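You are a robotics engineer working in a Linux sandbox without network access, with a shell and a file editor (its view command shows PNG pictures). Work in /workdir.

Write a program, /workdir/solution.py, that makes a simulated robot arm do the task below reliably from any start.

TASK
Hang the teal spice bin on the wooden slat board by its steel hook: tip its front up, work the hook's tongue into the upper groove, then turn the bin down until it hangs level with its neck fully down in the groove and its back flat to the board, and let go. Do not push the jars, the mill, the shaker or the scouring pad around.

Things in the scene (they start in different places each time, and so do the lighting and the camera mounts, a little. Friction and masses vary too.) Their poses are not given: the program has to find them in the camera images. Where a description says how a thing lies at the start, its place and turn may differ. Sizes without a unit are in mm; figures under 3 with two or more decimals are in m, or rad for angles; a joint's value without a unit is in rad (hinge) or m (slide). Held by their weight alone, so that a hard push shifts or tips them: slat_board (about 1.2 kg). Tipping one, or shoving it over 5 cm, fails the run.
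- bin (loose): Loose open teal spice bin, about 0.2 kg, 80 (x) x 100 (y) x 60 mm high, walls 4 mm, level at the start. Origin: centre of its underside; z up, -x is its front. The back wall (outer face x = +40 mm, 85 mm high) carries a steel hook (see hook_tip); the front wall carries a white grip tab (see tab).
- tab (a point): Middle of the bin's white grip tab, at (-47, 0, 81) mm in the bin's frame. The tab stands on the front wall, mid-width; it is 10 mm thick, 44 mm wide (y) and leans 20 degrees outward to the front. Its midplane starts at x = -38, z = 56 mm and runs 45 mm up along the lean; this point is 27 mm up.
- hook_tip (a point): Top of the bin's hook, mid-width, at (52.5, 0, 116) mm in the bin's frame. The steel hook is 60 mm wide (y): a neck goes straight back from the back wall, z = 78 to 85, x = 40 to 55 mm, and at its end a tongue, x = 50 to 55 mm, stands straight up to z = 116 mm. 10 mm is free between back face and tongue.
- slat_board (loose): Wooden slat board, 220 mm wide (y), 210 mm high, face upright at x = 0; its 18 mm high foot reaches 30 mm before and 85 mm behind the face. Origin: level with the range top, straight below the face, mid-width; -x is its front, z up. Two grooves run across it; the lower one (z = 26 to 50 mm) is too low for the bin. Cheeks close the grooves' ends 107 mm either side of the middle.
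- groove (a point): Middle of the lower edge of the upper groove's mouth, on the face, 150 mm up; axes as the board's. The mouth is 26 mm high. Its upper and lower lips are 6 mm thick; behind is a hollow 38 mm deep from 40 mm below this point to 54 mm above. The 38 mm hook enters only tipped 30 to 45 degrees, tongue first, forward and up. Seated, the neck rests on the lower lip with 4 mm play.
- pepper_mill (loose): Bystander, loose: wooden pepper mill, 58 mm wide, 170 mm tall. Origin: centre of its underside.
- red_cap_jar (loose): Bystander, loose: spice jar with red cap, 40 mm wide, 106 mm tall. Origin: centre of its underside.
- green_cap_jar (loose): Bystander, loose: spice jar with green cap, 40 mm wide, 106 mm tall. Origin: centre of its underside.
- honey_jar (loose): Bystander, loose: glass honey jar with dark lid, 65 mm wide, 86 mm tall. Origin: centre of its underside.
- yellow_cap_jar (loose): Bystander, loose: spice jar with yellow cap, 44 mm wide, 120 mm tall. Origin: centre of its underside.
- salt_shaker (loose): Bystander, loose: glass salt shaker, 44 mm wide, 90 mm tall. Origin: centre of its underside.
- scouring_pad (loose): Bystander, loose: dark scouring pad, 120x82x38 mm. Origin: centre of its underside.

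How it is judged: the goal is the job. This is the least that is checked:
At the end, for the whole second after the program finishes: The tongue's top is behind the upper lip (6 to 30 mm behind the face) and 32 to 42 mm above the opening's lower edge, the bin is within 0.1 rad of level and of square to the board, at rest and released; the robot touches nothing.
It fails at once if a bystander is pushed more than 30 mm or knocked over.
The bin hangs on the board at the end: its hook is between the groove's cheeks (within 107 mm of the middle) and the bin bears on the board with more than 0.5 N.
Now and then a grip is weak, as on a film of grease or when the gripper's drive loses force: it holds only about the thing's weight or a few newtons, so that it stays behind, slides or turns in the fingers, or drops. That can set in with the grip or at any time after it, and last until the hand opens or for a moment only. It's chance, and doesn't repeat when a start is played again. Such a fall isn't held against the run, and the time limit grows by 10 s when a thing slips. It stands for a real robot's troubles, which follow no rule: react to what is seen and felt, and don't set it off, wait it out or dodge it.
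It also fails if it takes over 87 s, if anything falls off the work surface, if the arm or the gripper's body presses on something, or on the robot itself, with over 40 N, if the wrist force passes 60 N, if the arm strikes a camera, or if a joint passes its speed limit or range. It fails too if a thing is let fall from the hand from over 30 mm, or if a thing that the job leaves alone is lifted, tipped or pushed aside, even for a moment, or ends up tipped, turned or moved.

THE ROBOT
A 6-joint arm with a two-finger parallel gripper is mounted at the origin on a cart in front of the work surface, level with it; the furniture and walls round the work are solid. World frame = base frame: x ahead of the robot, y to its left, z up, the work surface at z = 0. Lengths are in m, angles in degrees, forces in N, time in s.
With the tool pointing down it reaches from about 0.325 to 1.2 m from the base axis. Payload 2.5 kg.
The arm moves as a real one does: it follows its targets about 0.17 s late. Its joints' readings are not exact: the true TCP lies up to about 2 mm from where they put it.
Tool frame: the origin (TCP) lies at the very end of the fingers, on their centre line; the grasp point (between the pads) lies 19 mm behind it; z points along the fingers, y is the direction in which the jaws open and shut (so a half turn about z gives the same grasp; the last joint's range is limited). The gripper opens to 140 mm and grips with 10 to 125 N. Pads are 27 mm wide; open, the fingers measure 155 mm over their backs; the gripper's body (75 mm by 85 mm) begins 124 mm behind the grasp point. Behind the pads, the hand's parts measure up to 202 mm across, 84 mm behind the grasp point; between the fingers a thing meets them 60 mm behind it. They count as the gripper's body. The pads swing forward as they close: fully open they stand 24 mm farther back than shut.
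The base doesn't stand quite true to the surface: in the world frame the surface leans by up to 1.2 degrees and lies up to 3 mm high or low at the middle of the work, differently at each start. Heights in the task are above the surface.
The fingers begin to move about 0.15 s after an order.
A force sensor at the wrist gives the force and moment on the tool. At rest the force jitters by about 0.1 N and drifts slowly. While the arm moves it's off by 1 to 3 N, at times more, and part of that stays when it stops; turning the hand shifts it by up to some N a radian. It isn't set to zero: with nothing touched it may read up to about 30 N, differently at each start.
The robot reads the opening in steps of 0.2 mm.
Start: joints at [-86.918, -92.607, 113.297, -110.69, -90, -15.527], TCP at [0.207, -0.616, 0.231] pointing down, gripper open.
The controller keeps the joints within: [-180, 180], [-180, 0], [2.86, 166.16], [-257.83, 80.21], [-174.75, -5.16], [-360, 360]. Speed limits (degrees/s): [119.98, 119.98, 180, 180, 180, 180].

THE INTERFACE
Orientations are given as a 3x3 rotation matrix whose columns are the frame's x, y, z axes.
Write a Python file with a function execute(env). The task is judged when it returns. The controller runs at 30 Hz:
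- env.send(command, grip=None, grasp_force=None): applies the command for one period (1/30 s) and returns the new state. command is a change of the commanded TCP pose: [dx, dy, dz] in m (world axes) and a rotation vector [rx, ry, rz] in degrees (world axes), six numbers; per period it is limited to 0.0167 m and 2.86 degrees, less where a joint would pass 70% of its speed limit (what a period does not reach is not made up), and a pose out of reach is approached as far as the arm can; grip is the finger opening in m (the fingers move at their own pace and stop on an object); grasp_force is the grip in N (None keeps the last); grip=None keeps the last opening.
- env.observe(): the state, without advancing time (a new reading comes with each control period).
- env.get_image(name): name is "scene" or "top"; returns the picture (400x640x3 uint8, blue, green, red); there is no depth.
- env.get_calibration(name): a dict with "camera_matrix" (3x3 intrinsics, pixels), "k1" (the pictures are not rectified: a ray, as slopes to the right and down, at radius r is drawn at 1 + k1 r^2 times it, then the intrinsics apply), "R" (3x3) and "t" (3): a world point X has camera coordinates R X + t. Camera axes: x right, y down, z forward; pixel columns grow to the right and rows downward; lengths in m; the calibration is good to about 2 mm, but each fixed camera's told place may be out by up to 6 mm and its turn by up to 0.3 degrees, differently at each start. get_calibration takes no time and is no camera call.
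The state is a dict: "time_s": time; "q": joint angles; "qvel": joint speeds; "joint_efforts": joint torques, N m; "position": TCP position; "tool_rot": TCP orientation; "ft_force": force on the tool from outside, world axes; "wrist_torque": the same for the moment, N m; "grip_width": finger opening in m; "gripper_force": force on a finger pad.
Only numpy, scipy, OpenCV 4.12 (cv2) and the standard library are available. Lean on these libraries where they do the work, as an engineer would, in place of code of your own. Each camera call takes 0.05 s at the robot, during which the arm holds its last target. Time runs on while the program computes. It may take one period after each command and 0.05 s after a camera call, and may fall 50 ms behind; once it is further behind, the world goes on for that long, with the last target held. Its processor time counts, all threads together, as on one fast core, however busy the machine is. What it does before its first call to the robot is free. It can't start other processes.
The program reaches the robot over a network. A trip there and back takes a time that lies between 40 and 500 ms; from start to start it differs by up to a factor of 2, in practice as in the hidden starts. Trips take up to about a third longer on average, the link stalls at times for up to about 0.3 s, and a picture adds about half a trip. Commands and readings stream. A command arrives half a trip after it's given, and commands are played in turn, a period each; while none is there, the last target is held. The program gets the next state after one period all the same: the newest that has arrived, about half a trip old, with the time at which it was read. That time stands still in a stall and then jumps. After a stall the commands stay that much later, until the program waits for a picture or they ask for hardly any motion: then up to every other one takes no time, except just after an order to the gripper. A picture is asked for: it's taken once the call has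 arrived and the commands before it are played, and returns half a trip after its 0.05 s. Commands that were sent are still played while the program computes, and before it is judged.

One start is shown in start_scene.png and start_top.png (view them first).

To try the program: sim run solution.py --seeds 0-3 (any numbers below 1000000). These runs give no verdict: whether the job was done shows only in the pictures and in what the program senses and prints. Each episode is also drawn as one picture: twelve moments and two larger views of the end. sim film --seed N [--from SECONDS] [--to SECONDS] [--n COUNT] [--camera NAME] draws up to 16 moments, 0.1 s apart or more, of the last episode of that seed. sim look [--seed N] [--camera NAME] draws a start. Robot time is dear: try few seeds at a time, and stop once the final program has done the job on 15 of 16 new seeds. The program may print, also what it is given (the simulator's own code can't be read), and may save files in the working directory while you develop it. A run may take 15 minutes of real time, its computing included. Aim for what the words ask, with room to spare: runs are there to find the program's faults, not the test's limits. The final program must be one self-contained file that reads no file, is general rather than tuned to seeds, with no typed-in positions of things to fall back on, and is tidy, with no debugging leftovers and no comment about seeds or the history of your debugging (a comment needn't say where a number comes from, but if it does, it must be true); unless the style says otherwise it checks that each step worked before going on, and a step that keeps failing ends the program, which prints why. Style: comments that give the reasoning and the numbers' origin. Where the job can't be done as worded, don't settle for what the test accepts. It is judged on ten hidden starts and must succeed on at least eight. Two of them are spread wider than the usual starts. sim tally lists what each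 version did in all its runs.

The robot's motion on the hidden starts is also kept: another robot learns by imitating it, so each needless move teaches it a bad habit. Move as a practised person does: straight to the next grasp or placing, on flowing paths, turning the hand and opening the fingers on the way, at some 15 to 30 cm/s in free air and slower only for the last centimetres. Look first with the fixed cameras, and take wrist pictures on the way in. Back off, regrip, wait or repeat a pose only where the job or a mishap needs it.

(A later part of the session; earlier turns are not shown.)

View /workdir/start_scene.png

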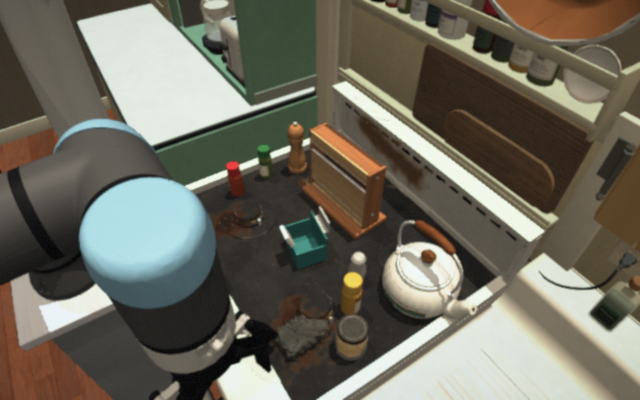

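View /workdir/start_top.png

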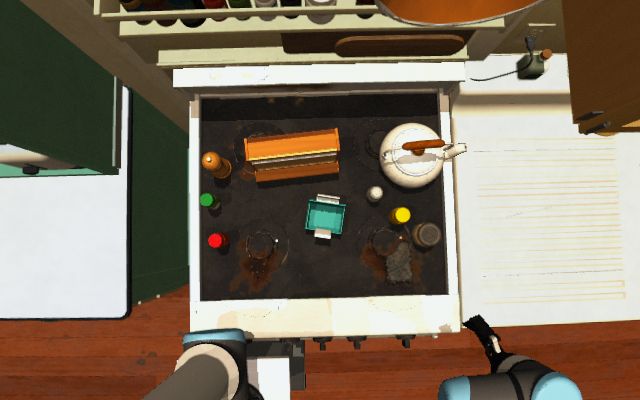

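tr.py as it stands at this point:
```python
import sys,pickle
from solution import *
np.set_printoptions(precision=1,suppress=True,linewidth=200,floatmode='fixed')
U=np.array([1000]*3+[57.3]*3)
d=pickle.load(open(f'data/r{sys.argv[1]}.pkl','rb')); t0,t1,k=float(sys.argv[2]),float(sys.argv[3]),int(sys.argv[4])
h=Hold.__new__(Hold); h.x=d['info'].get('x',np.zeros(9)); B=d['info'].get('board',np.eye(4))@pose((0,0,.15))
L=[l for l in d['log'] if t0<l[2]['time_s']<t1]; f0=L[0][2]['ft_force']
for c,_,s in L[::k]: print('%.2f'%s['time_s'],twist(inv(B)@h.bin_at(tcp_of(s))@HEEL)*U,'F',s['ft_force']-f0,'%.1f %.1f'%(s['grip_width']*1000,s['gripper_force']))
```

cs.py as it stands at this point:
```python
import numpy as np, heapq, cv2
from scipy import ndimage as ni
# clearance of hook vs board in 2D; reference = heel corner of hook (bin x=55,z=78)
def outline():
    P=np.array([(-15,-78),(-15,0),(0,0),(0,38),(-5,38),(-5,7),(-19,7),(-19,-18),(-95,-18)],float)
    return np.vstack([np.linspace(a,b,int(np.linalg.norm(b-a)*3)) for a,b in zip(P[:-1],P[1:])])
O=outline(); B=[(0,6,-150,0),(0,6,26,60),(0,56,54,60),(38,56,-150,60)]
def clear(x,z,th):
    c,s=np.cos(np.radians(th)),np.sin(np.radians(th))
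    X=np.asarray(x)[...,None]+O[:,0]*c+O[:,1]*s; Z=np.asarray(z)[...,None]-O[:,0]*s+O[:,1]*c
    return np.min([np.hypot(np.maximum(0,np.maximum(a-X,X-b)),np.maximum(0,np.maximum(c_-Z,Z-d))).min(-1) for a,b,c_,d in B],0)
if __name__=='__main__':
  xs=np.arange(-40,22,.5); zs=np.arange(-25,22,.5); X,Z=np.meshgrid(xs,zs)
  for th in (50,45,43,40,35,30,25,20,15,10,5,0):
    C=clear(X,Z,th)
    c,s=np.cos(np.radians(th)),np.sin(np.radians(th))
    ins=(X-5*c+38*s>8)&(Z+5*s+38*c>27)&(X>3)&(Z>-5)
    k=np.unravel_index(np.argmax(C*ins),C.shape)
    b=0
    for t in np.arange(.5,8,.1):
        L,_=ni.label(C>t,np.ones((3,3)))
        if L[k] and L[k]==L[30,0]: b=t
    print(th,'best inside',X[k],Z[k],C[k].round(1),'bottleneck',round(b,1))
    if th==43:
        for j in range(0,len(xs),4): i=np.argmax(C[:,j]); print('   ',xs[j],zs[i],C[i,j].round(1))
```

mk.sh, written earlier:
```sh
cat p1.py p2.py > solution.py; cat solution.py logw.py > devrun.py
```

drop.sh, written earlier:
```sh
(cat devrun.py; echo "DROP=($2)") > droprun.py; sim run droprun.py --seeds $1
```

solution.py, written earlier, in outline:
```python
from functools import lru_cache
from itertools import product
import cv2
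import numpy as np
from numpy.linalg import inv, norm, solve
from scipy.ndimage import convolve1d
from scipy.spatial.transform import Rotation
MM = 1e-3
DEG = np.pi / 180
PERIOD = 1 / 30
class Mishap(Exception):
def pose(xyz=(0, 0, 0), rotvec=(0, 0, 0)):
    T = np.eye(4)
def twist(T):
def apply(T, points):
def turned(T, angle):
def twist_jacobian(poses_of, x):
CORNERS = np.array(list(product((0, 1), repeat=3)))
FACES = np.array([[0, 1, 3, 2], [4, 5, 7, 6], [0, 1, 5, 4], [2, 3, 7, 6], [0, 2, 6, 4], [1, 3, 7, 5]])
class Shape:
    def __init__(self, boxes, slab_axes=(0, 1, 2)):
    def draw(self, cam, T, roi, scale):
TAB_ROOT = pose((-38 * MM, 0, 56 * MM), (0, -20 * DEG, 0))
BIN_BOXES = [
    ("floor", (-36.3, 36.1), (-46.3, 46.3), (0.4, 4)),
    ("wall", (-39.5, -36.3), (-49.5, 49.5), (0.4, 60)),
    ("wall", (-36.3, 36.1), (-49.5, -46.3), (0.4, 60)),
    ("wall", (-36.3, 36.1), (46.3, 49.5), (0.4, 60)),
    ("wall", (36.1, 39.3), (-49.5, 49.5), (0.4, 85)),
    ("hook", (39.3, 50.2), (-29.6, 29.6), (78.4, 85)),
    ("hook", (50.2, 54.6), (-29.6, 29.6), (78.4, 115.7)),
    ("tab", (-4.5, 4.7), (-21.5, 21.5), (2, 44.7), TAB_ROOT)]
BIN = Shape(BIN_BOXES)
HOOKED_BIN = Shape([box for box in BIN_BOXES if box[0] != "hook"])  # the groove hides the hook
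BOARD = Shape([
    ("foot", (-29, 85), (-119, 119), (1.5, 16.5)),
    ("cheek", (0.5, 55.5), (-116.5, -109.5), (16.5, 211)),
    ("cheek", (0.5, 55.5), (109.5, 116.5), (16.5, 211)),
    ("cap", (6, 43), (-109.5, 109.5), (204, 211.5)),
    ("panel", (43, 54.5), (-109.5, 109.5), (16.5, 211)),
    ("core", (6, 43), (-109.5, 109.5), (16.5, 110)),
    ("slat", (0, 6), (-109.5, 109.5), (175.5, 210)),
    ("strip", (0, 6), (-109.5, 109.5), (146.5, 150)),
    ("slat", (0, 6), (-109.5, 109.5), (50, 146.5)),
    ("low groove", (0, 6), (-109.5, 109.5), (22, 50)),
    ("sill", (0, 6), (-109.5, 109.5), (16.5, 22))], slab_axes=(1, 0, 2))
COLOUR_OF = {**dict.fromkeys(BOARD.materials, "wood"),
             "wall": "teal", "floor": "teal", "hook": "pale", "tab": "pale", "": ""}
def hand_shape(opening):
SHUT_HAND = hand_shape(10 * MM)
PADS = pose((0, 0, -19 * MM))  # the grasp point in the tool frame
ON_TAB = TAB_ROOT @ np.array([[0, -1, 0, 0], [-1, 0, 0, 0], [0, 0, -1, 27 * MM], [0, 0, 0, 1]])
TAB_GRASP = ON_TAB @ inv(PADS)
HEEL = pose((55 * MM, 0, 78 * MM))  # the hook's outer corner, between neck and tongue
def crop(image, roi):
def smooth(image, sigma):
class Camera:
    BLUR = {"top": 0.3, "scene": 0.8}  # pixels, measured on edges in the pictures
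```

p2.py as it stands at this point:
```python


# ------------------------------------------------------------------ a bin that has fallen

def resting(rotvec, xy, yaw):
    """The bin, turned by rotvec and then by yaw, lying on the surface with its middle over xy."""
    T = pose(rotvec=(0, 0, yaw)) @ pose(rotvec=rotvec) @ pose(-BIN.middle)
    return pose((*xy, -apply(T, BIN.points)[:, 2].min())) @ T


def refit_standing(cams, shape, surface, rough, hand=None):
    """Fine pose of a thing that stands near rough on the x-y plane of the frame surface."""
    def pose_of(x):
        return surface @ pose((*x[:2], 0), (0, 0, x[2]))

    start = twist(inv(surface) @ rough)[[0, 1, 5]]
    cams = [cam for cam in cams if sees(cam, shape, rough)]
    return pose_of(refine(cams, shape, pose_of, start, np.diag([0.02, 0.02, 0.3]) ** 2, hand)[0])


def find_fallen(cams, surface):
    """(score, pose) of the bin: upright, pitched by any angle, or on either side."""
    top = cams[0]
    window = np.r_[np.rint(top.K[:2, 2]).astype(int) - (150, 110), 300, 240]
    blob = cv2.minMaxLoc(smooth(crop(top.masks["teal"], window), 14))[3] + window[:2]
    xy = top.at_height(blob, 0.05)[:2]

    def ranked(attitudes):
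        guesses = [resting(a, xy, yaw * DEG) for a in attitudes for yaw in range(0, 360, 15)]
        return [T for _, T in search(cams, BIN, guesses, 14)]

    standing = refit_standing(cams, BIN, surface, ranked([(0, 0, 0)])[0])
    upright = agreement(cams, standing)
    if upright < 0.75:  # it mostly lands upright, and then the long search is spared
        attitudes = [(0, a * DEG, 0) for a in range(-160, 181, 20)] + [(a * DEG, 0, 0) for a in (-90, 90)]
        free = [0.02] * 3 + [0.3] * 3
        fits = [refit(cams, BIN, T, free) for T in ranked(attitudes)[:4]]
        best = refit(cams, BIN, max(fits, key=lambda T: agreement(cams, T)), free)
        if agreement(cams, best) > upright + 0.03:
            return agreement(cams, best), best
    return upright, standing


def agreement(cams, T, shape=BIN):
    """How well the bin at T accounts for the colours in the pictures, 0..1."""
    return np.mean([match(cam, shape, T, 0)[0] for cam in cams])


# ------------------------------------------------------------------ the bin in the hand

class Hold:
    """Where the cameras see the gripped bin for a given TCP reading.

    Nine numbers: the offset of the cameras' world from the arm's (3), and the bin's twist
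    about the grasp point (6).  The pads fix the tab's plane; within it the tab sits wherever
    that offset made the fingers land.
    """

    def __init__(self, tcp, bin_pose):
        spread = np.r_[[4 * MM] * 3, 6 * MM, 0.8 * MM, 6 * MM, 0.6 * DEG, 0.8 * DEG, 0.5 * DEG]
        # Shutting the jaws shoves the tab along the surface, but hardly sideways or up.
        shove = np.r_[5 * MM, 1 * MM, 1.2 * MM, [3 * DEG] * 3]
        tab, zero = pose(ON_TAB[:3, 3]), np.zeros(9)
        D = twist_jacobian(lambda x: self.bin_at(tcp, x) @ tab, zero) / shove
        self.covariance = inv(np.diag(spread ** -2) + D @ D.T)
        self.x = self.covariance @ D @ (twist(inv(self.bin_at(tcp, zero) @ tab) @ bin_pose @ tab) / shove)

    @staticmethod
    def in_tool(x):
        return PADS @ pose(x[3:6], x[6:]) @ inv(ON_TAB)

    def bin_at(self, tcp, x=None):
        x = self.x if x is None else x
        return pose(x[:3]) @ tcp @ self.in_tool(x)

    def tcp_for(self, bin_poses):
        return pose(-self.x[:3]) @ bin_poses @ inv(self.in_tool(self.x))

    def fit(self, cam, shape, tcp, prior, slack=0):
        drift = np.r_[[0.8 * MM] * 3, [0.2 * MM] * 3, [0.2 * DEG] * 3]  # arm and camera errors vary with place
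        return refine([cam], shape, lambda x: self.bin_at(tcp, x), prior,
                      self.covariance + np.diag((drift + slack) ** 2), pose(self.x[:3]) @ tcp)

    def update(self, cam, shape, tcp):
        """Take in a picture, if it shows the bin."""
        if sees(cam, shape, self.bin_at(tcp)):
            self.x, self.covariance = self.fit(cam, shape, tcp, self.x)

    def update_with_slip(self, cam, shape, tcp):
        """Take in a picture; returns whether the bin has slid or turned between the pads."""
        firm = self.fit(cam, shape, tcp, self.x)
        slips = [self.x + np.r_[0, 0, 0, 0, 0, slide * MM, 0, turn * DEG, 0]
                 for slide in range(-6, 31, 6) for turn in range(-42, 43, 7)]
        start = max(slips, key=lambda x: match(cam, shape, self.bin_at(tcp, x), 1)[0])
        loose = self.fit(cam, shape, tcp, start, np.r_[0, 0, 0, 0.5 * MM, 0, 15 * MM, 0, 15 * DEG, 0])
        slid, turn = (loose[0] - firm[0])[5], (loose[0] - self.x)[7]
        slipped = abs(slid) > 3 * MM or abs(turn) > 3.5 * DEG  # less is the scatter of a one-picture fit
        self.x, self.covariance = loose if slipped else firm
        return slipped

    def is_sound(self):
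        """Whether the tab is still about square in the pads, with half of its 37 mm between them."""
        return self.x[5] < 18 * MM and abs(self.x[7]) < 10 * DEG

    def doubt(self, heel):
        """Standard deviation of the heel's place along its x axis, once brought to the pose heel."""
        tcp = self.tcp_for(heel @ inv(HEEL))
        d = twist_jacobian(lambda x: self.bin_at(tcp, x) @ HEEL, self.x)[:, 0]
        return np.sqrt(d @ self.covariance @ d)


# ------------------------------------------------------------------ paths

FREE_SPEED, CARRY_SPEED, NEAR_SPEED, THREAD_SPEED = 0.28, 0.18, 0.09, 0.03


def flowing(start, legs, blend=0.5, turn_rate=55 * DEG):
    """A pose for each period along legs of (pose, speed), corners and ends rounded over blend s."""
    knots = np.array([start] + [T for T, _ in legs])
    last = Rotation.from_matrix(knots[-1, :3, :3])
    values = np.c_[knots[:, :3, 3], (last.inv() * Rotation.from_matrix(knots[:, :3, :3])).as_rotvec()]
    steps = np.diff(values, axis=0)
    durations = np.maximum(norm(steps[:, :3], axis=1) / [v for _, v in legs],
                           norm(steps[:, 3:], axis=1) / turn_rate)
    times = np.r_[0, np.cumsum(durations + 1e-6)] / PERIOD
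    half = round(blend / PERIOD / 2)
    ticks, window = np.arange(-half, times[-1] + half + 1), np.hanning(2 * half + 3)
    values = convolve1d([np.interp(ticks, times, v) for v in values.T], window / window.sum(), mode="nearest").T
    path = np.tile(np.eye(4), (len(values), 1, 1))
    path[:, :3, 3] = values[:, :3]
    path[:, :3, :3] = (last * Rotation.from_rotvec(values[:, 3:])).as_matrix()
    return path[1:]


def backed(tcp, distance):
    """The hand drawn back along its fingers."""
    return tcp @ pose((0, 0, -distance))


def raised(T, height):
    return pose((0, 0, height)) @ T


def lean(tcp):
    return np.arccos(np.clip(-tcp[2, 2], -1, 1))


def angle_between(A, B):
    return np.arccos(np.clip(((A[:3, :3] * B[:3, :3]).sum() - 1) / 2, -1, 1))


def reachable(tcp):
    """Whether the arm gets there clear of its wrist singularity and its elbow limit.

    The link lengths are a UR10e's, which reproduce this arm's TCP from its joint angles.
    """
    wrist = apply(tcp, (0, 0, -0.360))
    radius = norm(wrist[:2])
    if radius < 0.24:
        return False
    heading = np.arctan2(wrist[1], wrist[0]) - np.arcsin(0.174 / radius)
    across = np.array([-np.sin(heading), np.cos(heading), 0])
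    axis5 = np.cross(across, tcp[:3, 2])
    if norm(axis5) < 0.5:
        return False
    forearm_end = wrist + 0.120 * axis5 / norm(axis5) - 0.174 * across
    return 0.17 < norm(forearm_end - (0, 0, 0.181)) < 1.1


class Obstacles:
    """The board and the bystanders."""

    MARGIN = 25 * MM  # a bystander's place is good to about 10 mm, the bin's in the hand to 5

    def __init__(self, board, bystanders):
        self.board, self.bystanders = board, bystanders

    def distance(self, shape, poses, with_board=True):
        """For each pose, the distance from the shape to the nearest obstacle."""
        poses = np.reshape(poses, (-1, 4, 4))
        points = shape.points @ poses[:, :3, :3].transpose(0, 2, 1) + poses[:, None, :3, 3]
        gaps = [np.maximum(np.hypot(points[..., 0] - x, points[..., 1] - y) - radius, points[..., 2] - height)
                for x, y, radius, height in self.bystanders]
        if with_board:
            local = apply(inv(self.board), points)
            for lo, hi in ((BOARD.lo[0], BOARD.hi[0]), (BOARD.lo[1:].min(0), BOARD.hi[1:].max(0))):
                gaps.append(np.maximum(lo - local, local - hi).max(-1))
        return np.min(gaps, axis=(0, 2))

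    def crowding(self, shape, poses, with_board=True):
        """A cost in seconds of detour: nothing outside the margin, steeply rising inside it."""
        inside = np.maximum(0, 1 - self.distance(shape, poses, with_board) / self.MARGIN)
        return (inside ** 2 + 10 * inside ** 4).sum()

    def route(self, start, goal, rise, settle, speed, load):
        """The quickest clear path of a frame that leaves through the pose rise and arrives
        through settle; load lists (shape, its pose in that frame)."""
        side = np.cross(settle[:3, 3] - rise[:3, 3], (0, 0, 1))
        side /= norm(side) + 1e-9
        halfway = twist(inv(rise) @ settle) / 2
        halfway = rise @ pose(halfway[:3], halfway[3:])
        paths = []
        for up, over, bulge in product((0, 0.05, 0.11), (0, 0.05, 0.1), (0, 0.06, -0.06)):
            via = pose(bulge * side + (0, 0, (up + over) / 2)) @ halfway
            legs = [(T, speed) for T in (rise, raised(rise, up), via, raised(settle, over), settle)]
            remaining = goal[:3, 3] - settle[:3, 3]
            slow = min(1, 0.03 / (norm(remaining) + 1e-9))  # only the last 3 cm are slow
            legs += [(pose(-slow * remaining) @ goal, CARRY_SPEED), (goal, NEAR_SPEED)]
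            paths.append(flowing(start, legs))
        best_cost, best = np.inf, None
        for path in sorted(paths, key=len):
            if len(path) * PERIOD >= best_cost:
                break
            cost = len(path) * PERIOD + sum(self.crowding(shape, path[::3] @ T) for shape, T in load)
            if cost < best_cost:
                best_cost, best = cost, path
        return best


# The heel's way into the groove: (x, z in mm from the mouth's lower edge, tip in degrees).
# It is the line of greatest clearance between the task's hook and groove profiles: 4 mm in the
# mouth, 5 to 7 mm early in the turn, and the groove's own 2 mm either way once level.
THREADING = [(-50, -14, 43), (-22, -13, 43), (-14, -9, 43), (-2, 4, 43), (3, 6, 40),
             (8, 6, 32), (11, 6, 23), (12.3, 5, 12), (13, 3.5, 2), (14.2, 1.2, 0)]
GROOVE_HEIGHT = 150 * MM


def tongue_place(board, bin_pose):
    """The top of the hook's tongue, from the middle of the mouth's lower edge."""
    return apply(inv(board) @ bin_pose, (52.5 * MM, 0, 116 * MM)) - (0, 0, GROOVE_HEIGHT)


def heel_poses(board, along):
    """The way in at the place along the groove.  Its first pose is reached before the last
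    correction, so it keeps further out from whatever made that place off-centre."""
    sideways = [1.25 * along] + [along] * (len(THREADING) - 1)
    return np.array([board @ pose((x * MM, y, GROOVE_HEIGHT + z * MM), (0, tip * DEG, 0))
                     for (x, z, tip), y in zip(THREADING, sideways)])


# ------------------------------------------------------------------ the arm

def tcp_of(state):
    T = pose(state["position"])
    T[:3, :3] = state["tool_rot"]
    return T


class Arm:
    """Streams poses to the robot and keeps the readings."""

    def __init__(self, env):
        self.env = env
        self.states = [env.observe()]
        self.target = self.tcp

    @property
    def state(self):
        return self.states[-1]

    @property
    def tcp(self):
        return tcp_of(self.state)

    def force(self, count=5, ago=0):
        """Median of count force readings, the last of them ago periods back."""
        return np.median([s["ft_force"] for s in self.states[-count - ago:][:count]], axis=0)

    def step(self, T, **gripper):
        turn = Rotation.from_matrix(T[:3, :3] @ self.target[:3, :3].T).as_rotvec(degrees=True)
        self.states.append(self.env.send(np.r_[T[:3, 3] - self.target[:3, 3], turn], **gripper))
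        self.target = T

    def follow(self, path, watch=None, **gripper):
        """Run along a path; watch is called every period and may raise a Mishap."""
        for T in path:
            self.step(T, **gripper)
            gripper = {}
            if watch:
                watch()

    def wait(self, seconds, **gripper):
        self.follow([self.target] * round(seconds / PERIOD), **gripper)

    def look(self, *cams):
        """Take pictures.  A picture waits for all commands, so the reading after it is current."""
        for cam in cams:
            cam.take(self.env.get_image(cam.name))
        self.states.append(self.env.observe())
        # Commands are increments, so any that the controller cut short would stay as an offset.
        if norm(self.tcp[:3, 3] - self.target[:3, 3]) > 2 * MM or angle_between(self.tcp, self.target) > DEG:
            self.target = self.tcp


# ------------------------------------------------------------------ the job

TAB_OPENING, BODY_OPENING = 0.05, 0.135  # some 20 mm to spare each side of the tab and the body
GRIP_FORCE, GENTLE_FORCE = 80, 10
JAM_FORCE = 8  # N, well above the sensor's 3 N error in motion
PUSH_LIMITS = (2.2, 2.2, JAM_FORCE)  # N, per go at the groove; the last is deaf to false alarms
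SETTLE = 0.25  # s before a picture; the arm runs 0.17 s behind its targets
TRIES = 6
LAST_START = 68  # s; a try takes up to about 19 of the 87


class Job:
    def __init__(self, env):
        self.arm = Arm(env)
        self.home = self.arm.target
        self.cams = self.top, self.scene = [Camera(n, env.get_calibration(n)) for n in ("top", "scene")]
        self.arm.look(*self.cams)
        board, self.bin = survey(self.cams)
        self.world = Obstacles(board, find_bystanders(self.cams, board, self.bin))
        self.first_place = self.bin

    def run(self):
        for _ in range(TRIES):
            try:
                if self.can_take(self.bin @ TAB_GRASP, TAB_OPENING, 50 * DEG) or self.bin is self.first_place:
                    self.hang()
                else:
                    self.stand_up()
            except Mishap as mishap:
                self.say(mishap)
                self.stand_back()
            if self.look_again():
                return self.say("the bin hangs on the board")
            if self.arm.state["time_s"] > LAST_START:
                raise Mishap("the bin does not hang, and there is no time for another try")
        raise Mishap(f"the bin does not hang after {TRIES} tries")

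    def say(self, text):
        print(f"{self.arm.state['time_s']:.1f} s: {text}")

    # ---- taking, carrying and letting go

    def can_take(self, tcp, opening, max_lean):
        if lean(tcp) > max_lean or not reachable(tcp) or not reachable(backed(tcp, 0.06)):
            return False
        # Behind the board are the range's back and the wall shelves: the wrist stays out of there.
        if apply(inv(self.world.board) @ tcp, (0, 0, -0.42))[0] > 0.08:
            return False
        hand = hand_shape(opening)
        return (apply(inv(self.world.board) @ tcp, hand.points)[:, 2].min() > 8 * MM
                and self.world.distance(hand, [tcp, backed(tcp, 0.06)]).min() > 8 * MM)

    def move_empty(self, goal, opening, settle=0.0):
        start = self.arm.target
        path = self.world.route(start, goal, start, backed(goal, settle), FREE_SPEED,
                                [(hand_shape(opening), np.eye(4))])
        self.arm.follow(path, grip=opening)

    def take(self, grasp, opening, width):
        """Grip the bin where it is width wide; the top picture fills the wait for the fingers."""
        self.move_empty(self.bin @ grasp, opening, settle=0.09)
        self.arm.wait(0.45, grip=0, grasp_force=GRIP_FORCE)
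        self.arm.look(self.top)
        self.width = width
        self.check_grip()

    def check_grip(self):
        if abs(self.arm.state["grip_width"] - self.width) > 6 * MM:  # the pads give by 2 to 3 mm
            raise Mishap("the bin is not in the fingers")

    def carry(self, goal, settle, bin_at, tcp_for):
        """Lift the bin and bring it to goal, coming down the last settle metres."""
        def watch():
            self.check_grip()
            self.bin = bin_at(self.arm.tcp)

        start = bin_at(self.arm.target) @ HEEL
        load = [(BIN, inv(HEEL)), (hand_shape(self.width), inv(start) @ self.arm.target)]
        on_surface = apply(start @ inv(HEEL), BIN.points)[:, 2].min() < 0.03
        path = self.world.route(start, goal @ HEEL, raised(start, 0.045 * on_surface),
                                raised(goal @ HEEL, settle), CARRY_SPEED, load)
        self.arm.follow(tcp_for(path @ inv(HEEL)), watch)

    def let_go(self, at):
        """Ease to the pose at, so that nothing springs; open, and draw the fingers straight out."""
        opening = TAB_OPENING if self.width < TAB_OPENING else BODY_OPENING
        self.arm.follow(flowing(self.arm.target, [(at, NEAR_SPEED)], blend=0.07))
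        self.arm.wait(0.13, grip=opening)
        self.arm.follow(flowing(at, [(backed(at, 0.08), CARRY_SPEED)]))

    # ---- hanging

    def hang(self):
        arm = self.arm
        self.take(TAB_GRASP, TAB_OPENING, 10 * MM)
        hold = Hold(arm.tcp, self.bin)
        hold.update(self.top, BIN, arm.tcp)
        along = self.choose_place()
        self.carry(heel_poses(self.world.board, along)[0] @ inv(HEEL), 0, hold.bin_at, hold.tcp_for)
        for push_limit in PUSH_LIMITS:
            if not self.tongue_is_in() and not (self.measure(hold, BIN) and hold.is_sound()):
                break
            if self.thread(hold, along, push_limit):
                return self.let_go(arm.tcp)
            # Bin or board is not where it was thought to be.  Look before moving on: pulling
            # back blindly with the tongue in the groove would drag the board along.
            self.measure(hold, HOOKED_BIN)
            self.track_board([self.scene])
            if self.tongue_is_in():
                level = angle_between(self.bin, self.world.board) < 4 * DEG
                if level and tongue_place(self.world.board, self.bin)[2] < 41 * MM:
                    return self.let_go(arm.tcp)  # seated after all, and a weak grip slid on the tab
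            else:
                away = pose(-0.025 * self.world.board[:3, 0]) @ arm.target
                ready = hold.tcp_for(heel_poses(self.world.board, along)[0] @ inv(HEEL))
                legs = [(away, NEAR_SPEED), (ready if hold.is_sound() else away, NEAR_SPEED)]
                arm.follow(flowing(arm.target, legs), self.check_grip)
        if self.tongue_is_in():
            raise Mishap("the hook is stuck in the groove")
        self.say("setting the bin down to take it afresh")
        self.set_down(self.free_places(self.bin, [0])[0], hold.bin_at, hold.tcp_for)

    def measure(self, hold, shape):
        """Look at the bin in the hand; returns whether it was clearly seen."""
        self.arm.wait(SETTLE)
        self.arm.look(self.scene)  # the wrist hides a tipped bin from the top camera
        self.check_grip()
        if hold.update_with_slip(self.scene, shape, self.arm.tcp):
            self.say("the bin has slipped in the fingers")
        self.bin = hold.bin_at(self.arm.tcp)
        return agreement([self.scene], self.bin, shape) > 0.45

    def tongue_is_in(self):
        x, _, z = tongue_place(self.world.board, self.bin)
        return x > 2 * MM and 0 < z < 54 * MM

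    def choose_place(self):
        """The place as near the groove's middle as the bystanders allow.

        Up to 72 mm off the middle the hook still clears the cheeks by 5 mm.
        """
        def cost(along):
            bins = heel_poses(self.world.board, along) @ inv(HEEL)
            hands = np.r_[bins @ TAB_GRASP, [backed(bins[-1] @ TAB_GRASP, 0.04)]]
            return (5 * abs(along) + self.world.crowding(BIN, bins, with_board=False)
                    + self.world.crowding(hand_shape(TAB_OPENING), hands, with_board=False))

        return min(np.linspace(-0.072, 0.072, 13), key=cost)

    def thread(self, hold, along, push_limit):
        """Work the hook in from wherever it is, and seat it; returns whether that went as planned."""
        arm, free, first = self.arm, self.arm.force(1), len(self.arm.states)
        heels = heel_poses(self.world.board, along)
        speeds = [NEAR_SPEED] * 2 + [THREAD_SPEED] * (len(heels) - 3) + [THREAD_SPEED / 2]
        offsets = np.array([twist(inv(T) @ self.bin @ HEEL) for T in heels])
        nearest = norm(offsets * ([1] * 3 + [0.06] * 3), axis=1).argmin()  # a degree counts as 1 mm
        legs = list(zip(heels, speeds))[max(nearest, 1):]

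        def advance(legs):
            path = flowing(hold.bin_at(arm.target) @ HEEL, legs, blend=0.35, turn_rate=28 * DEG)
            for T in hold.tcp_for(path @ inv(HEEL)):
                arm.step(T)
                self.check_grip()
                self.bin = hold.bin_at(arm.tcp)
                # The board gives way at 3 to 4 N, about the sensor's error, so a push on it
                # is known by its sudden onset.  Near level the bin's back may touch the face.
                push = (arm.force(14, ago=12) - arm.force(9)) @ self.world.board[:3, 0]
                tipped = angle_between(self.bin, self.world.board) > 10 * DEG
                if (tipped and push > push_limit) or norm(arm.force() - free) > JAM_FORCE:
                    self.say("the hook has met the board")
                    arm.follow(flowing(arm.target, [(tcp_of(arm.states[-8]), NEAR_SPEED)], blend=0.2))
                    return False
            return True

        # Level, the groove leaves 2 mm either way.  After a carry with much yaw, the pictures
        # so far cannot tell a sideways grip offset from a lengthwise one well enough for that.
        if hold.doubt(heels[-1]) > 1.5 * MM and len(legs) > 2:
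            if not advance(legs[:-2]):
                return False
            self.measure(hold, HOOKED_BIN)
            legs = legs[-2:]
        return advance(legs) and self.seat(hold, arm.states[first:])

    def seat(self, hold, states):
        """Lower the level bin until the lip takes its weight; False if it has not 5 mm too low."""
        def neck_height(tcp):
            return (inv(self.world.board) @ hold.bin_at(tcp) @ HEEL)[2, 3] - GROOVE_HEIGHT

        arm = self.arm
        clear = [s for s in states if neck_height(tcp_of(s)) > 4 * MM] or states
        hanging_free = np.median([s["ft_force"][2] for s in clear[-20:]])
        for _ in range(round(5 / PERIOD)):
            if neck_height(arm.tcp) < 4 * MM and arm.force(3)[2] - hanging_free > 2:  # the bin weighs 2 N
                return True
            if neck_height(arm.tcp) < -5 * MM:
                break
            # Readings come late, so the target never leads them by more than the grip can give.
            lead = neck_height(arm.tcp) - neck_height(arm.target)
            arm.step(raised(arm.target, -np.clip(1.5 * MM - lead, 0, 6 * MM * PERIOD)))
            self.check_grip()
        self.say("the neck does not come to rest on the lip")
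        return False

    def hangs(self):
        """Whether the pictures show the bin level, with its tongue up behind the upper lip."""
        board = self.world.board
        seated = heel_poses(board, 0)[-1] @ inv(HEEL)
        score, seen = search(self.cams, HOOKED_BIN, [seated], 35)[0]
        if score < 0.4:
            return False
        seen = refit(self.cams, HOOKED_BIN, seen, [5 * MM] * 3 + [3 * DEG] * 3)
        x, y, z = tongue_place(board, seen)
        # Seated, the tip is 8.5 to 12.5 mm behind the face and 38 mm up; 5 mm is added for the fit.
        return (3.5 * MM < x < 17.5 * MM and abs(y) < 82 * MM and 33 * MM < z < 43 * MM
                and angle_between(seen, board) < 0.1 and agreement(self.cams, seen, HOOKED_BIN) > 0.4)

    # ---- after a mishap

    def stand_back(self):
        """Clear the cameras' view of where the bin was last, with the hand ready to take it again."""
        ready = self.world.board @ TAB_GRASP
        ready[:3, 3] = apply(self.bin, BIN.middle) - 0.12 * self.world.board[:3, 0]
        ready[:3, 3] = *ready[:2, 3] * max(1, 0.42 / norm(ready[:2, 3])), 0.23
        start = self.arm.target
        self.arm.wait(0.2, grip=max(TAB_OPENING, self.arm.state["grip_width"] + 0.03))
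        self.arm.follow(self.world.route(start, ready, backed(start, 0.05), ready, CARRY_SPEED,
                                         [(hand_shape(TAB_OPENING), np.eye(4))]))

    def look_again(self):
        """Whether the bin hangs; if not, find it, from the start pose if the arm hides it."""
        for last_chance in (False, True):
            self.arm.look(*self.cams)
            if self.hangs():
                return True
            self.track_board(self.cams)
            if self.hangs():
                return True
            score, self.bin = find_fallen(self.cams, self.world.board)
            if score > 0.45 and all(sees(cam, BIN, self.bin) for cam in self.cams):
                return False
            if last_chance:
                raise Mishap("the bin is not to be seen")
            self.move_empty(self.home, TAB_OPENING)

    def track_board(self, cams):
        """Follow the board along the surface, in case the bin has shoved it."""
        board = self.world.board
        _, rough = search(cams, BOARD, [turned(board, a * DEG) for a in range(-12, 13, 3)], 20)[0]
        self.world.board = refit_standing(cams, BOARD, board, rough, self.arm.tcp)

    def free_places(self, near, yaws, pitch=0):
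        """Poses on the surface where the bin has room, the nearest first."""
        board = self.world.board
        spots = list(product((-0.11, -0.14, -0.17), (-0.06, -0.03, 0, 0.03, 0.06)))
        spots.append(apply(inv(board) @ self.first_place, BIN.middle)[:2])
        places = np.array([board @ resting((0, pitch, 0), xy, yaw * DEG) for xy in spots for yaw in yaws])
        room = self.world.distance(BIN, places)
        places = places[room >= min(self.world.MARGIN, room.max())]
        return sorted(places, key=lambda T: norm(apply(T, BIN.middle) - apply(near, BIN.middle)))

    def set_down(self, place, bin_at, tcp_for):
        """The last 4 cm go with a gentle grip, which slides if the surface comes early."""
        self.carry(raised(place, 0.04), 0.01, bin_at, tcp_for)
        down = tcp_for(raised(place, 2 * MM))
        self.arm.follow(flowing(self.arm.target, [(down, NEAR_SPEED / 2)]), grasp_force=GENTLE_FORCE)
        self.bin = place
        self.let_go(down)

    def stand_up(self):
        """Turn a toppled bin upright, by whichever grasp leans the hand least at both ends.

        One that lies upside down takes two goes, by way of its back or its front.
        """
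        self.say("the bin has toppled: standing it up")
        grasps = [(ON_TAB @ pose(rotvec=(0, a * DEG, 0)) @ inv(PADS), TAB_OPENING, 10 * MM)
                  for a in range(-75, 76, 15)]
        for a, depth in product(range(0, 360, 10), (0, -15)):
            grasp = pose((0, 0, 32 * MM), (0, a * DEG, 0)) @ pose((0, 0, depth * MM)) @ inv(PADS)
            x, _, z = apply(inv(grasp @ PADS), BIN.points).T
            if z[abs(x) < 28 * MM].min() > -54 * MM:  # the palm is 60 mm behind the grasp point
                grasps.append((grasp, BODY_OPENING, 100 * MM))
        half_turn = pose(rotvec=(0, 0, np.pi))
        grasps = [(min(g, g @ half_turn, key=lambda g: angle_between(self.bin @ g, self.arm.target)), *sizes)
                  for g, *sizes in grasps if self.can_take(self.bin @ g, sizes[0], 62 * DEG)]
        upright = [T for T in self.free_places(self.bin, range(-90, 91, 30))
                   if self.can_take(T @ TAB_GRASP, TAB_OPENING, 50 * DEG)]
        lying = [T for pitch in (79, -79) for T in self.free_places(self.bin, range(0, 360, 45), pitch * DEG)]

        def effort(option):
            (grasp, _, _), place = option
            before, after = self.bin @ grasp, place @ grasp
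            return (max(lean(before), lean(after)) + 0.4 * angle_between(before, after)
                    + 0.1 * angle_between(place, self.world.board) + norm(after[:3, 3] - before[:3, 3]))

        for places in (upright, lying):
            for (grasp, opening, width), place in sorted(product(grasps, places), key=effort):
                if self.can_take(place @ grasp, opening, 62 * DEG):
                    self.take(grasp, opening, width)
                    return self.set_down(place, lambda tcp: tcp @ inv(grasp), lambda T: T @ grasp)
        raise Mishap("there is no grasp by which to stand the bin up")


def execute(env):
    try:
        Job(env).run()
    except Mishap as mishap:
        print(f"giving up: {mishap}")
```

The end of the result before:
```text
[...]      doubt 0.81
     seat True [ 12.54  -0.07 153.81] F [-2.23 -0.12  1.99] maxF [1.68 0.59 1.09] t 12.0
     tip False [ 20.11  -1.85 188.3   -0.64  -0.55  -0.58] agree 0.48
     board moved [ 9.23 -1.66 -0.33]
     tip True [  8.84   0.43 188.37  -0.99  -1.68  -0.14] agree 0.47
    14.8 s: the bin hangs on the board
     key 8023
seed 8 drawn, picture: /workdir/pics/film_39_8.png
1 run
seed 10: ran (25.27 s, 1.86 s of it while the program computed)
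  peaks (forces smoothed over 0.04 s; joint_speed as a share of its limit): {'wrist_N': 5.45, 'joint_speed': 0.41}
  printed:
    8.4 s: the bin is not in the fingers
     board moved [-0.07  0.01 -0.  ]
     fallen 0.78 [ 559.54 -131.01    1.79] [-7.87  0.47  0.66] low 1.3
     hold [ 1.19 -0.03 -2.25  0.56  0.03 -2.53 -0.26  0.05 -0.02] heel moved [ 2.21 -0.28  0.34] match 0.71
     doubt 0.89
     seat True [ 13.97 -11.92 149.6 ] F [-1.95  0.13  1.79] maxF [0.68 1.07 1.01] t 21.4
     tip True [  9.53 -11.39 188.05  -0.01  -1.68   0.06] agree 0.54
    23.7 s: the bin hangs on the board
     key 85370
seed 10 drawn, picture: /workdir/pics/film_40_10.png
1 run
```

```bash
cd /workdir; python3 tr.py 63388 10.8 13.6 2; echo; python3 tr.py 8023 10.8 13 2
```

```text
10.81 [ 675.3 -223.9    0.4    0.4   41.8   -0.0] F [0.0 0.0 0.0] 7.3 79.0
10.87 [ 676.6 -223.9    1.4    0.4   41.4   -0.0] F [ 0.2 -0.3  0.0] 7.3 79.0
10.93 [ 678.2 -223.9    2.4    0.4   40.8   -0.0] F [ 0.4 -0.5  0.5] 7.3 79.0
11.00 [ 679.8 -223.9    3.2    0.4   39.8   -0.0] F [ 0.9 -0.5  0.2] 7.3 79.0
11.08 [ 681.7 -223.9    3.9    0.4   38.2   -0.1] F [ 0.3  0.1 -0.4] 7.3 79.0
11.08 [ 681.7 -223.9    3.9    0.4   38.2   -0.1] F [ 0.3  0.1 -0.4] 7.3 79.0
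11.22 [ 684.1 -224.0    4.4    0.4   34.9   -0.1] F [-3.1 -0.3  3.5] 14.0 0.0
11.30 [ 685.5 -223.9    4.6    0.5   32.6   -0.1] F [-0.3 -0.6  2.5] 14.0 0.0
11.33 [ 686.0 -224.0    4.7    0.5   31.7   -0.1] F [-0.4 -0.4  3.4] 14.0 0.0
11.40 [ 686.8 -224.0    4.7    0.5   29.8   -0.1] F [-0.0 -0.1  2.4] 14.0 0.0
11.47 [ 687.6 -224.0    4.8    0.5   28.0   -0.1] F [-0.8 -0.4  3.1] 14.0 0.0
11.54 [ 688.3 -224.1    4.8    0.5   25.9   -0.1] F [-0.4 -0.1  3.6] 0.7 0.0
11.62 [ 688.9 -224.1    4.8    0.5   23.8   -0.1] F [ 0.3 -0.2  3.1] 0.0 0.0
11.69 [ 689.4 -224.1    4.7    0.5   21.7   -0.1] F [0.1 0.0 3.3] 0.0 0.0
11.77 [ 689.7 -224.1    4.6    0.5   19.6   -0.1] F [-0.3 -0.6  3.1] 0.0 0.0
11.79 [ 689.8 -224.1    4.6    0.5   18.9   -0.1] F [-1.0 -0.1  3.0] 0.0 0.0
11.86 [ 690.0 -224.1    4.4    0.5   17.0   -0.1] F [ 0.1 -0.2  2.6] 0.0 0.0
11.93 [ 690.2 -224.1    4.2    0.5   14.9   -0.1] F [ 0.9 -0.1  3.5] 0.0 0.0
12.02 [ 690.7 -224.2    4.4    0.4   12.8   -0.1] F [ 1.4 -0.6  7.7] -0.0 2.0
12.10 [ 690.8 -224.2    4.7    0.4   11.6   -0.1] F [ 3.5 -0.2  5.6] 6.0 1.5
12.17 [ 690.6 -224.1    4.4    0.4   11.2   -0.1] F [ 4.2 -0.0  3.2] 22.2 1.7
12.22 [ 690.6 -224.1    4.4    0.4   11.0   -0.0] F [3.9 0.0 4.1] 36.9 1.6
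12.29 [ 690.5 -224.0    4.5    0.4   10.9   -0.0] F [-0.3 -0.4  3.3] 49.5 0.0
12.37 [ 690.6 -224.1    5.4    0.4   10.8   -0.0] F [ 4.4 -0.4  2.8] 49.9 2.0
12.43 [ 690.2 -224.0    7.1    0.4   10.8   -0.0] F [ 4.0 -0.4  2.3] 49.9 1.9
12.49 [ 689.4 -224.0    9.8    0.4   10.9   -0.0] F [ 0.4 -0.5  2.3] 49.9 0.0
12.51 [ 689.2 -223.9   10.9    0.4   10.9   -0.0] F [-0.0 -0.3  2.4] 49.9 0.0
12.62 [ 687.0 -224.0   21.4    0.4   10.8   -0.0] F [ 0.8 -0.4  2.7] 49.9 0.0
12.68 [ 685.0 -224.1   29.0    0.4   10.6   -0.0] F [0.9 0.4 3.3] 49.9 0.0
12.77 [ 679.5 -224.4   41.8    0.4   10.0   -0.0] F [ 1.1 -0.8  3.2] 49.9 0.0
12.82 [ 674.2 -224.3   49.6    0.4    9.3   -0.0] F [ 0.7 -0.7  3.1] 49.9 0.0
12.90 [ 665.4 -224.4   59.0    0.4    8.1   -0.0] F [2.0 0.1 3.7] 49.9 0.0
12.96 [ 657.0 -224.3   65.5    0.4    6.9   -0.0] F [ 1.6 -0.2  3.8] 49.9 0.0
12.99 [ 651.8 -224.3   69.0    0.4    6.2   -0.0] F [ 0.9 -0.1  4.0] 49.9 0.0

10.81 [ 4.6  0.1  5.3  0.0 37.0 -0.0] F [0.0 0.0 0.0] 7.6 80.2
10.88 [ 5.8  0.1  5.4  0.0 35.3 -0.0] F [ 0.3  0.5 -0.6] 7.6 80.2
10.93 [ 6.6  0.1  5.5  0.1 33.9 -0.0] F [-1.0  0.1 -0.4] 7.6 80.2
11.00 [ 7.6  0.1  5.5  0.1 31.8 -0.0] F [0.0 0.4 0.0] 7.6 80.2
11.02 [ 7.8  0.1  5.5  0.1 31.4 -0.0] F [ 0.2  0.5 -0.5] 7.6 80.2
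11.02 [ 7.8  0.1  5.5  0.1 31.4 -0.0] F [ 0.2  0.5 -0.5] 7.6 80.2
11.02 [ 7.8  0.1  5.5  0.1 31.4 -0.0] F [ 0.2  0.5 -0.5] 7.6 80.2
11.28 [10.4  0.1  5.4  0.1 24.2 -0.0] F [0.4 1.3 0.5] 7.6 80.2
11.34 [10.7  0.1  5.2  0.1 22.4 -0.0] F [-0.9 -1.1 -0.9] 7.6 80.2
11.41 [10.7  0.3  5.0  0.1 21.2 -0.0] F [-0.9  0.0 -1.0] 7.6 80.2
11.46 [10.7  0.3  5.1  0.1 20.6 -0.0] F [-0.4  0.2 -0.7] 7.6 80.2
11.55 [11.3  0.0  5.4  0.0 19.4 -0.0] F [0.7 0.2 0.2] 7.6 80.2
11.62 [11.7  0.0  5.2  0.0 17.9 -0.0] F [ 0.4  0.5 -0.6] 7.6 80.2
11.69 [11.9  0.0  5.0  0.0 16.3 -0.0] F [-0.2 -0.5 -0.6] 7.6 80.2
11.75 [12.0  0.0  4.7  0.1 14.7 -0.0] F [0.1 0.3 0.0] 7.6 80.2
11.82 [12.3 -0.0  4.6  0.1 12.9 -0.0] F [-0.2 -0.1  1.7] 13.7 2.2
11.88 [12.4 -0.0  4.3  0.1 11.1 -0.0] F [-2.7 -0.6  1.2] 14.0 1.1
11.95 [12.5 -0.0  3.9  0.1  9.2 -0.0] F [-1.9 -0.1  1.5] 14.0 1.2
12.03 [12.6 -0.0  3.6  0.1  7.2 -0.0] F [-2.6 -0.5  1.5] 14.0 1.3
12.07 [12.7 -0.1  3.3  0.1  5.8 -0.0] F [-0.9 -0.1  1.1] 14.0 0.3
12.12 [12.8 -0.1  3.2  0.1  4.8 -0.0] F [-15.0   0.6  17.3] 10.3 23.6
12.22 [14.6 -1.0  4.9 -0.1  2.4 -0.0] F [-7.4  0.7 24.7] 6.9 78.8
12.27 [15.0 -1.2  5.0 -0.1  1.6 -0.0] F [-11.6   2.5  44.2] 6.9 79.5
12.33 [16.3 -1.9  6.4 -0.2  0.7  0.0] F [-11.3   3.6  52.1] 6.6 79.1
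12.43 [17.0 -2.3  7.0 -0.3 -0.0  0.0] F [-11.9   1.2  54.0] 6.6 79.2
12.47 [17.1 -2.5  7.1 -0.3 -0.2  0.0] F [-11.7   1.1  54.5] 6.6 79.2
12.54 [17.2 -2.5  7.2 -0.4 -0.3  0.0] F [-12.1   1.1  54.4] 6.6 79.2
12.61 [17.3 -2.5  7.2 -0.4 -0.4  0.0] F [-12.1   0.5  53.9] 6.6 79.2
12.69 [16.7 -2.2  6.2 -0.3  0.3 -0.0] F [ 1.9 -3.3 24.0] 6.6 79.2
12.75 [15.9 -1.5  4.8 -0.1  1.7 -0.0] F [ 5.3  0.3 17.8] 6.6 81.3
12.82 [15.2 -1.3  4.5 -0.0  3.9 -0.0] F [ 2.9  0.1 16.1] 6.6 81.1
12.87 [15.1 -1.4  5.0 -0.0  5.4 -0.0] F [ 4.8 -0.4 14.7] 6.6 78.9
12.95 [14.7 -1.2  5.8 -0.1  6.9 -0.0] F [ 4.9  0.0 12.4] 6.6 78.2
```

```bash
cd /workdir; python3 - <<'E'
s=open('p2.py').read()
s=s.replace("(8, 6, 32), (11, 6, 23), (12.3, 5, 12), (13, 3.5, 2), (14.2, 1.2, 0)","(8, 5.3, 32), (11, 4.2, 23), (12.3, 3.8, 12), (13, 3.5, 2), (14.2, 1.5, 0)").replace("5 to 7 mm early","5 to 6 mm early")
s=s.replace("GRIP_FORCE, GENTLE_FORCE = 80, 10","# N: ample for the bin's 2 N, yet if it catches the pads slide well before the wrist's 60 N limit.\nGRIP_FORCE, GENTLE_FORCE = 20, 10")
s=s.replace("if neck_height(tcp_of(s)) > 4 * MM]","if neck_height(tcp_of(s)) > 3 * MM]").replace("clear[-20:]","clear[-30:]")
s=s.replace("if neck_height(arm.tcp) < 4 * MM and arm.force(3)[2] - hanging_free > 2:  # the bin weighs 2 N\n","level = angle_between(arm.tcp, arm.target) < 0.5 * DEG\n            if level and arm.force(3)[2] - hanging_free > 2:  # the bin weighs 2 N\n")
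a=s.index("        self.arm.wait(0.2, grip=max("); b=s.index("    def look_again")
s=s[:a]+'''        path = self.world.route(start, ready, raised(backed(start, 0.04), 0.03), ready, CARRY_SPEED,
                                [(hand_shape(TAB_OPENING), np.eye(4))])
        # Empty fingers stay shut until they are clear: opening beside the tab would shove the bin.
        width = self.arm.state["grip_width"]
        if width > 3 * MM:
            self.arm.wait(0.2, grip=min(width + 0.025, 0.14))
        self.arm.follow(path[:20])
        self.arm.follow(path[20:], grip=TAB_OPENING)

'''+s[b:]
open('p2.py','w').write(s)
E
sh mk.sh; python3 - <<'E'
import sys; sys.path.insert(0,'/workdir')
from cs import *
from solution import THREADING
W=np.array(THREADING)
print([round(min(float(clear(*(a+(b-a)*t))) for t in np.linspace(0,1,6)),1) for a,b in zip(W[:-1],W[1:])])
E
sh drop.sh 3 4,50,10; sh drop.sh 8 4,75,10; sim run devrun.py --seeds 2,7; python3 tr.py 6543 11 16 3
```

```text
[7.2, 4.1, 4.1, 4.2, 5.5, 5.7, 3.8, 2.1, 0.8]
seed 3: ran (15.2 s, 1.01 s of it while the program computed)
  peaks (forces smoothed over 0.04 s; joint_speed as a share of its limit): {'wrist_N': 4.62, 'joint_speed': 0.37}
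  printed:
     hold [-1.32  0.19  3.39 -0.95  0.27  1.65  0.12  0.35  0.07] heel moved [-1.76  0.7   1.89] match 0.70
     doubt 1.13
    11.2 s: the bin is not in the fingers
     tip True [  7.3    1.14 188.15  -0.28  -1.52  -0.13] agree 0.73
    13.7 s: the bin hangs on the board
     key 63388
seed 3 drawn, picture: /workdir/pics/film_41_3.png
1 run
seed 8: ran (16.47 s, 0.96 s of it while the program computed)
  peaks (forces smoothed over 0.04 s; joint_speed as a share of its limit): {'wrist_N': 40.19, 'joint_speed': 0.36}
  printed:
     hold [ 2.81  1.16  2.43 -0.43  0.22  0.58 -0.14  1.18 -0.11] heel moved [-0.16  0.48  1.89] match 0.75
     doubt 0.81
     seat True [ 15.94  -1.67 155.55] F [-8.16  1.55 38.19] maxF [3.91 0.86 0.88] t 12.4
     tip True [ 16.51  -1.2  188.52  -1.23  -1.83  -0.16] agree 0.57
    14.9 s: the bin hangs on the board
     key 8023
seed 8 drawn, picture: /workdir/pics/film_42_8.png
1 run
seed 2: ran (19.17 s, 1.26 s of it while the program computed)
  peaks (forces smoothed over 0.04 s; joint_speed as a share of its limit): {'wrist_N': 10.14, 'joint_speed': 0.35}
  printed:
     hold [ 0.97  3.64 -1.75  3.05  0.17 -4.22  0.5   0.43  0.06] heel moved [ 5.3  -0.53  2.78] match 0.75
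     doubt 1.91
     hold [ 1.45  5.04 -0.14  4.21 -0.01 -2.9   0.51  0.43  0.09] heel moved [1.06 0.31 0.32] match 0.76
     seat True [ 13.93   0.03 150.27] F [-4.11  0.1   3.11] maxF [0.54 0.62 0.79] t 14.9
     tip True [ 10.42  -1.19 186.6    0.18  -0.49  -0.26] agree 0.65
    17.6 s: the bin hangs on the board
     key 38143
seed 7: ran (17.83 s, 1.11 s of it while the program computed)
  peaks (forces smoothed over 0.04 s; joint_speed as a share of its limit): {'wrist_N': 10.12, 'joint_speed': 0.31}
  printed:
     hold [-1.1   0.19  0.68 -0.35  0.48 -0.74  0.19  0.53 -0.25] heel moved [0.56 0.56 2.03] match 0.73
     doubt 1.12
     seat True [ 13.99  -0.04 151.72] F [-1.52 -0.1   5.17] maxF [0.82 0.5  0.78] t 13.4
     tip True [  9.44  -0.02 188.28  -0.44  -1.64   0.07] agree 0.66
    16.2 s: the bin hangs on the board
     key 6543
seed 2 drawn, picture: /workdir/pics/film_44_2.png
seed 7 drawn, picture: /workdir/pics/film_44_7.png
2 run
11.02 [-12.2   0.1  -6.9   0.0  43.0   0.0] F [0.0 0.0 0.0] 9.4 24.7
11.12 [-10.1   0.1  -4.8   0.0  43.0   0.0] F [-0.6 -0.0 -0.4] 9.4 24.6
11.20 [-8.4  0.1 -3.0  0.0 43.0  0.0] F [-0.9 -0.4  0.5] 9.4 24.6
11.24 [-7.5  0.1 -2.1  0.0 43.0  0.0] F [-0.7 -0.6  0.4] 9.4 24.6
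11.37 [-4.9  0.1  0.6  0.0 42.9  0.0] F [-0.4 -0.3 -0.2] 9.4 24.6
11.37 [-4.9  0.1  0.6  0.0 42.9  0.0] F [-0.4 -0.3 -0.2] 9.4 24.6
11.64 [ 1.6  0.1  4.7  0.0 40.3 -0.0] F [-0.0 -0.2  0.9] 9.4 24.6
11.73 [ 3.5  0.1  5.1  0.0 38.4 -0.0] F [-1.3 -1.0  0.5] 9.4 24.7
11.82 [ 4.3  0.1  5.3  0.0 37.3 -0.0] F [-1.1 -0.7  0.0] 9.4 24.7
11.91 [ 4.7  0.2  5.4  0.0 36.7  0.0] F [-0.3 -0.2  0.6] 9.4 24.7
12.00 [ 5.6  0.1  5.3  0.0 35.8  0.0] F [ 0.1 -0.5  0.3] 9.4 24.7
12.12 [ 7.2  0.0  5.0  0.0 33.1 -0.0] F [ 0.0 -0.3  1.0] 9.4 24.7
12.23 [ 8.4  0.0  4.6  0.0 30.2 -0.0] F [-0.1  0.1  0.8] 9.4 24.7
12.32 [ 9.3  0.1  4.3  0.1 27.9 -0.0] F [-0.3 -0.4  0.3] 9.4 24.7
12.41 [10.1  0.1  4.0  0.1 25.4 -0.0] F [-0.7 -0.7  0.2] 9.4 24.7
12.52 [10.8  0.0  3.7  0.1 22.4 -0.0] F [-0.9 -1.0  0.3] 9.4 24.7
12.62 [11.3  0.0  3.5  0.1 19.6 -0.0] F [-0.1 -0.6 -0.1] 9.4 24.7
12.72 [11.7  0.1  3.4  0.1 16.8 -0.0] F [-1.0 -0.1  0.6] 9.4 24.7
12.76 [11.9  0.0  3.4  0.1 15.6 -0.0] F [-0.6 -0.5  0.7] 9.4 24.7
12.93 [12.4 -0.0  3.1  0.1 10.7 -0.0] F [-1.5 -0.0  1.2] 9.4 24.7
13.03 [12.6 -0.0  3.0  0.1  8.1 -0.0] F [-0.2 -0.3  1.3] 9.4 24.7
13.09 [12.7 -0.1  2.9  0.1  6.3 -0.0] F [-1.0 -0.6  1.3] 9.4 24.7
13.19 [13.0 -0.0  2.5  0.1  3.8 -0.0] F [-1.0 -0.6  0.1] 9.4 24.7
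13.30 [13.3  0.1  1.8  0.1  1.8 -0.0] F [-1.0 -0.5  1.6] 9.4 24.8
13.43 [14.0 -0.0  1.8  0.0  0.6 -0.0] F [-2.0 -0.4  5.2] 9.4 24.3
13.51 [14.2 -0.1  1.8 -0.0  0.2 -0.0] F [-1.8 -0.3  6.0] 9.4 24.2
13.63 [14.3 -0.1  1.8 -0.0  0.0 -0.0] F [-1.7 -0.5  6.1] 9.4 24.3
13.72 [14.4 -0.2  1.8 -0.0 -0.0 -0.0] F [-1.8 -0.4  6.3] 9.4 24.2
13.82 [14.5 -0.2  1.7 -0.0 -0.0  0.0] F [-1.8 -0.3  7.7] 9.4 24.1
13.93 [14.6 -0.3  1.4 -0.0 -0.1  0.0] F [-4.7 -0.1 11.3] 9.4 24.8
14.03 [14.7 -0.3  1.3 -0.1 -0.1  0.0] F [-5.0  0.5 13.0] 9.4 25.3
14.13 [14.6 -0.2  1.6 -0.0  0.1  0.0] F [ 0.0 -0.3  7.2] 9.4 24.0
14.22 [14.4 -0.2  1.8 -0.0  0.3 -0.0] F [-0.6 -0.8  4.8] 9.4 24.5
14.32 [14.1 -0.1  1.7  0.0  0.4 -0.0] F [-1.1 -0.5  3.5] 29.5 0.0
14.43 [13.8 -0.1  2.2  0.0  0.5 -0.0] F [-0.9 -0.7  3.1] 49.9 0.0
14.52 [13.1 -0.0  3.9  0.0  0.5 -0.0] F [-0.8 -0.5  2.6] 49.9 0.0
14.62 [10.9 -0.1 10.0  0.0  0.5 -0.0] F [-0.6 -0.3  1.9] 49.9 0.0
```

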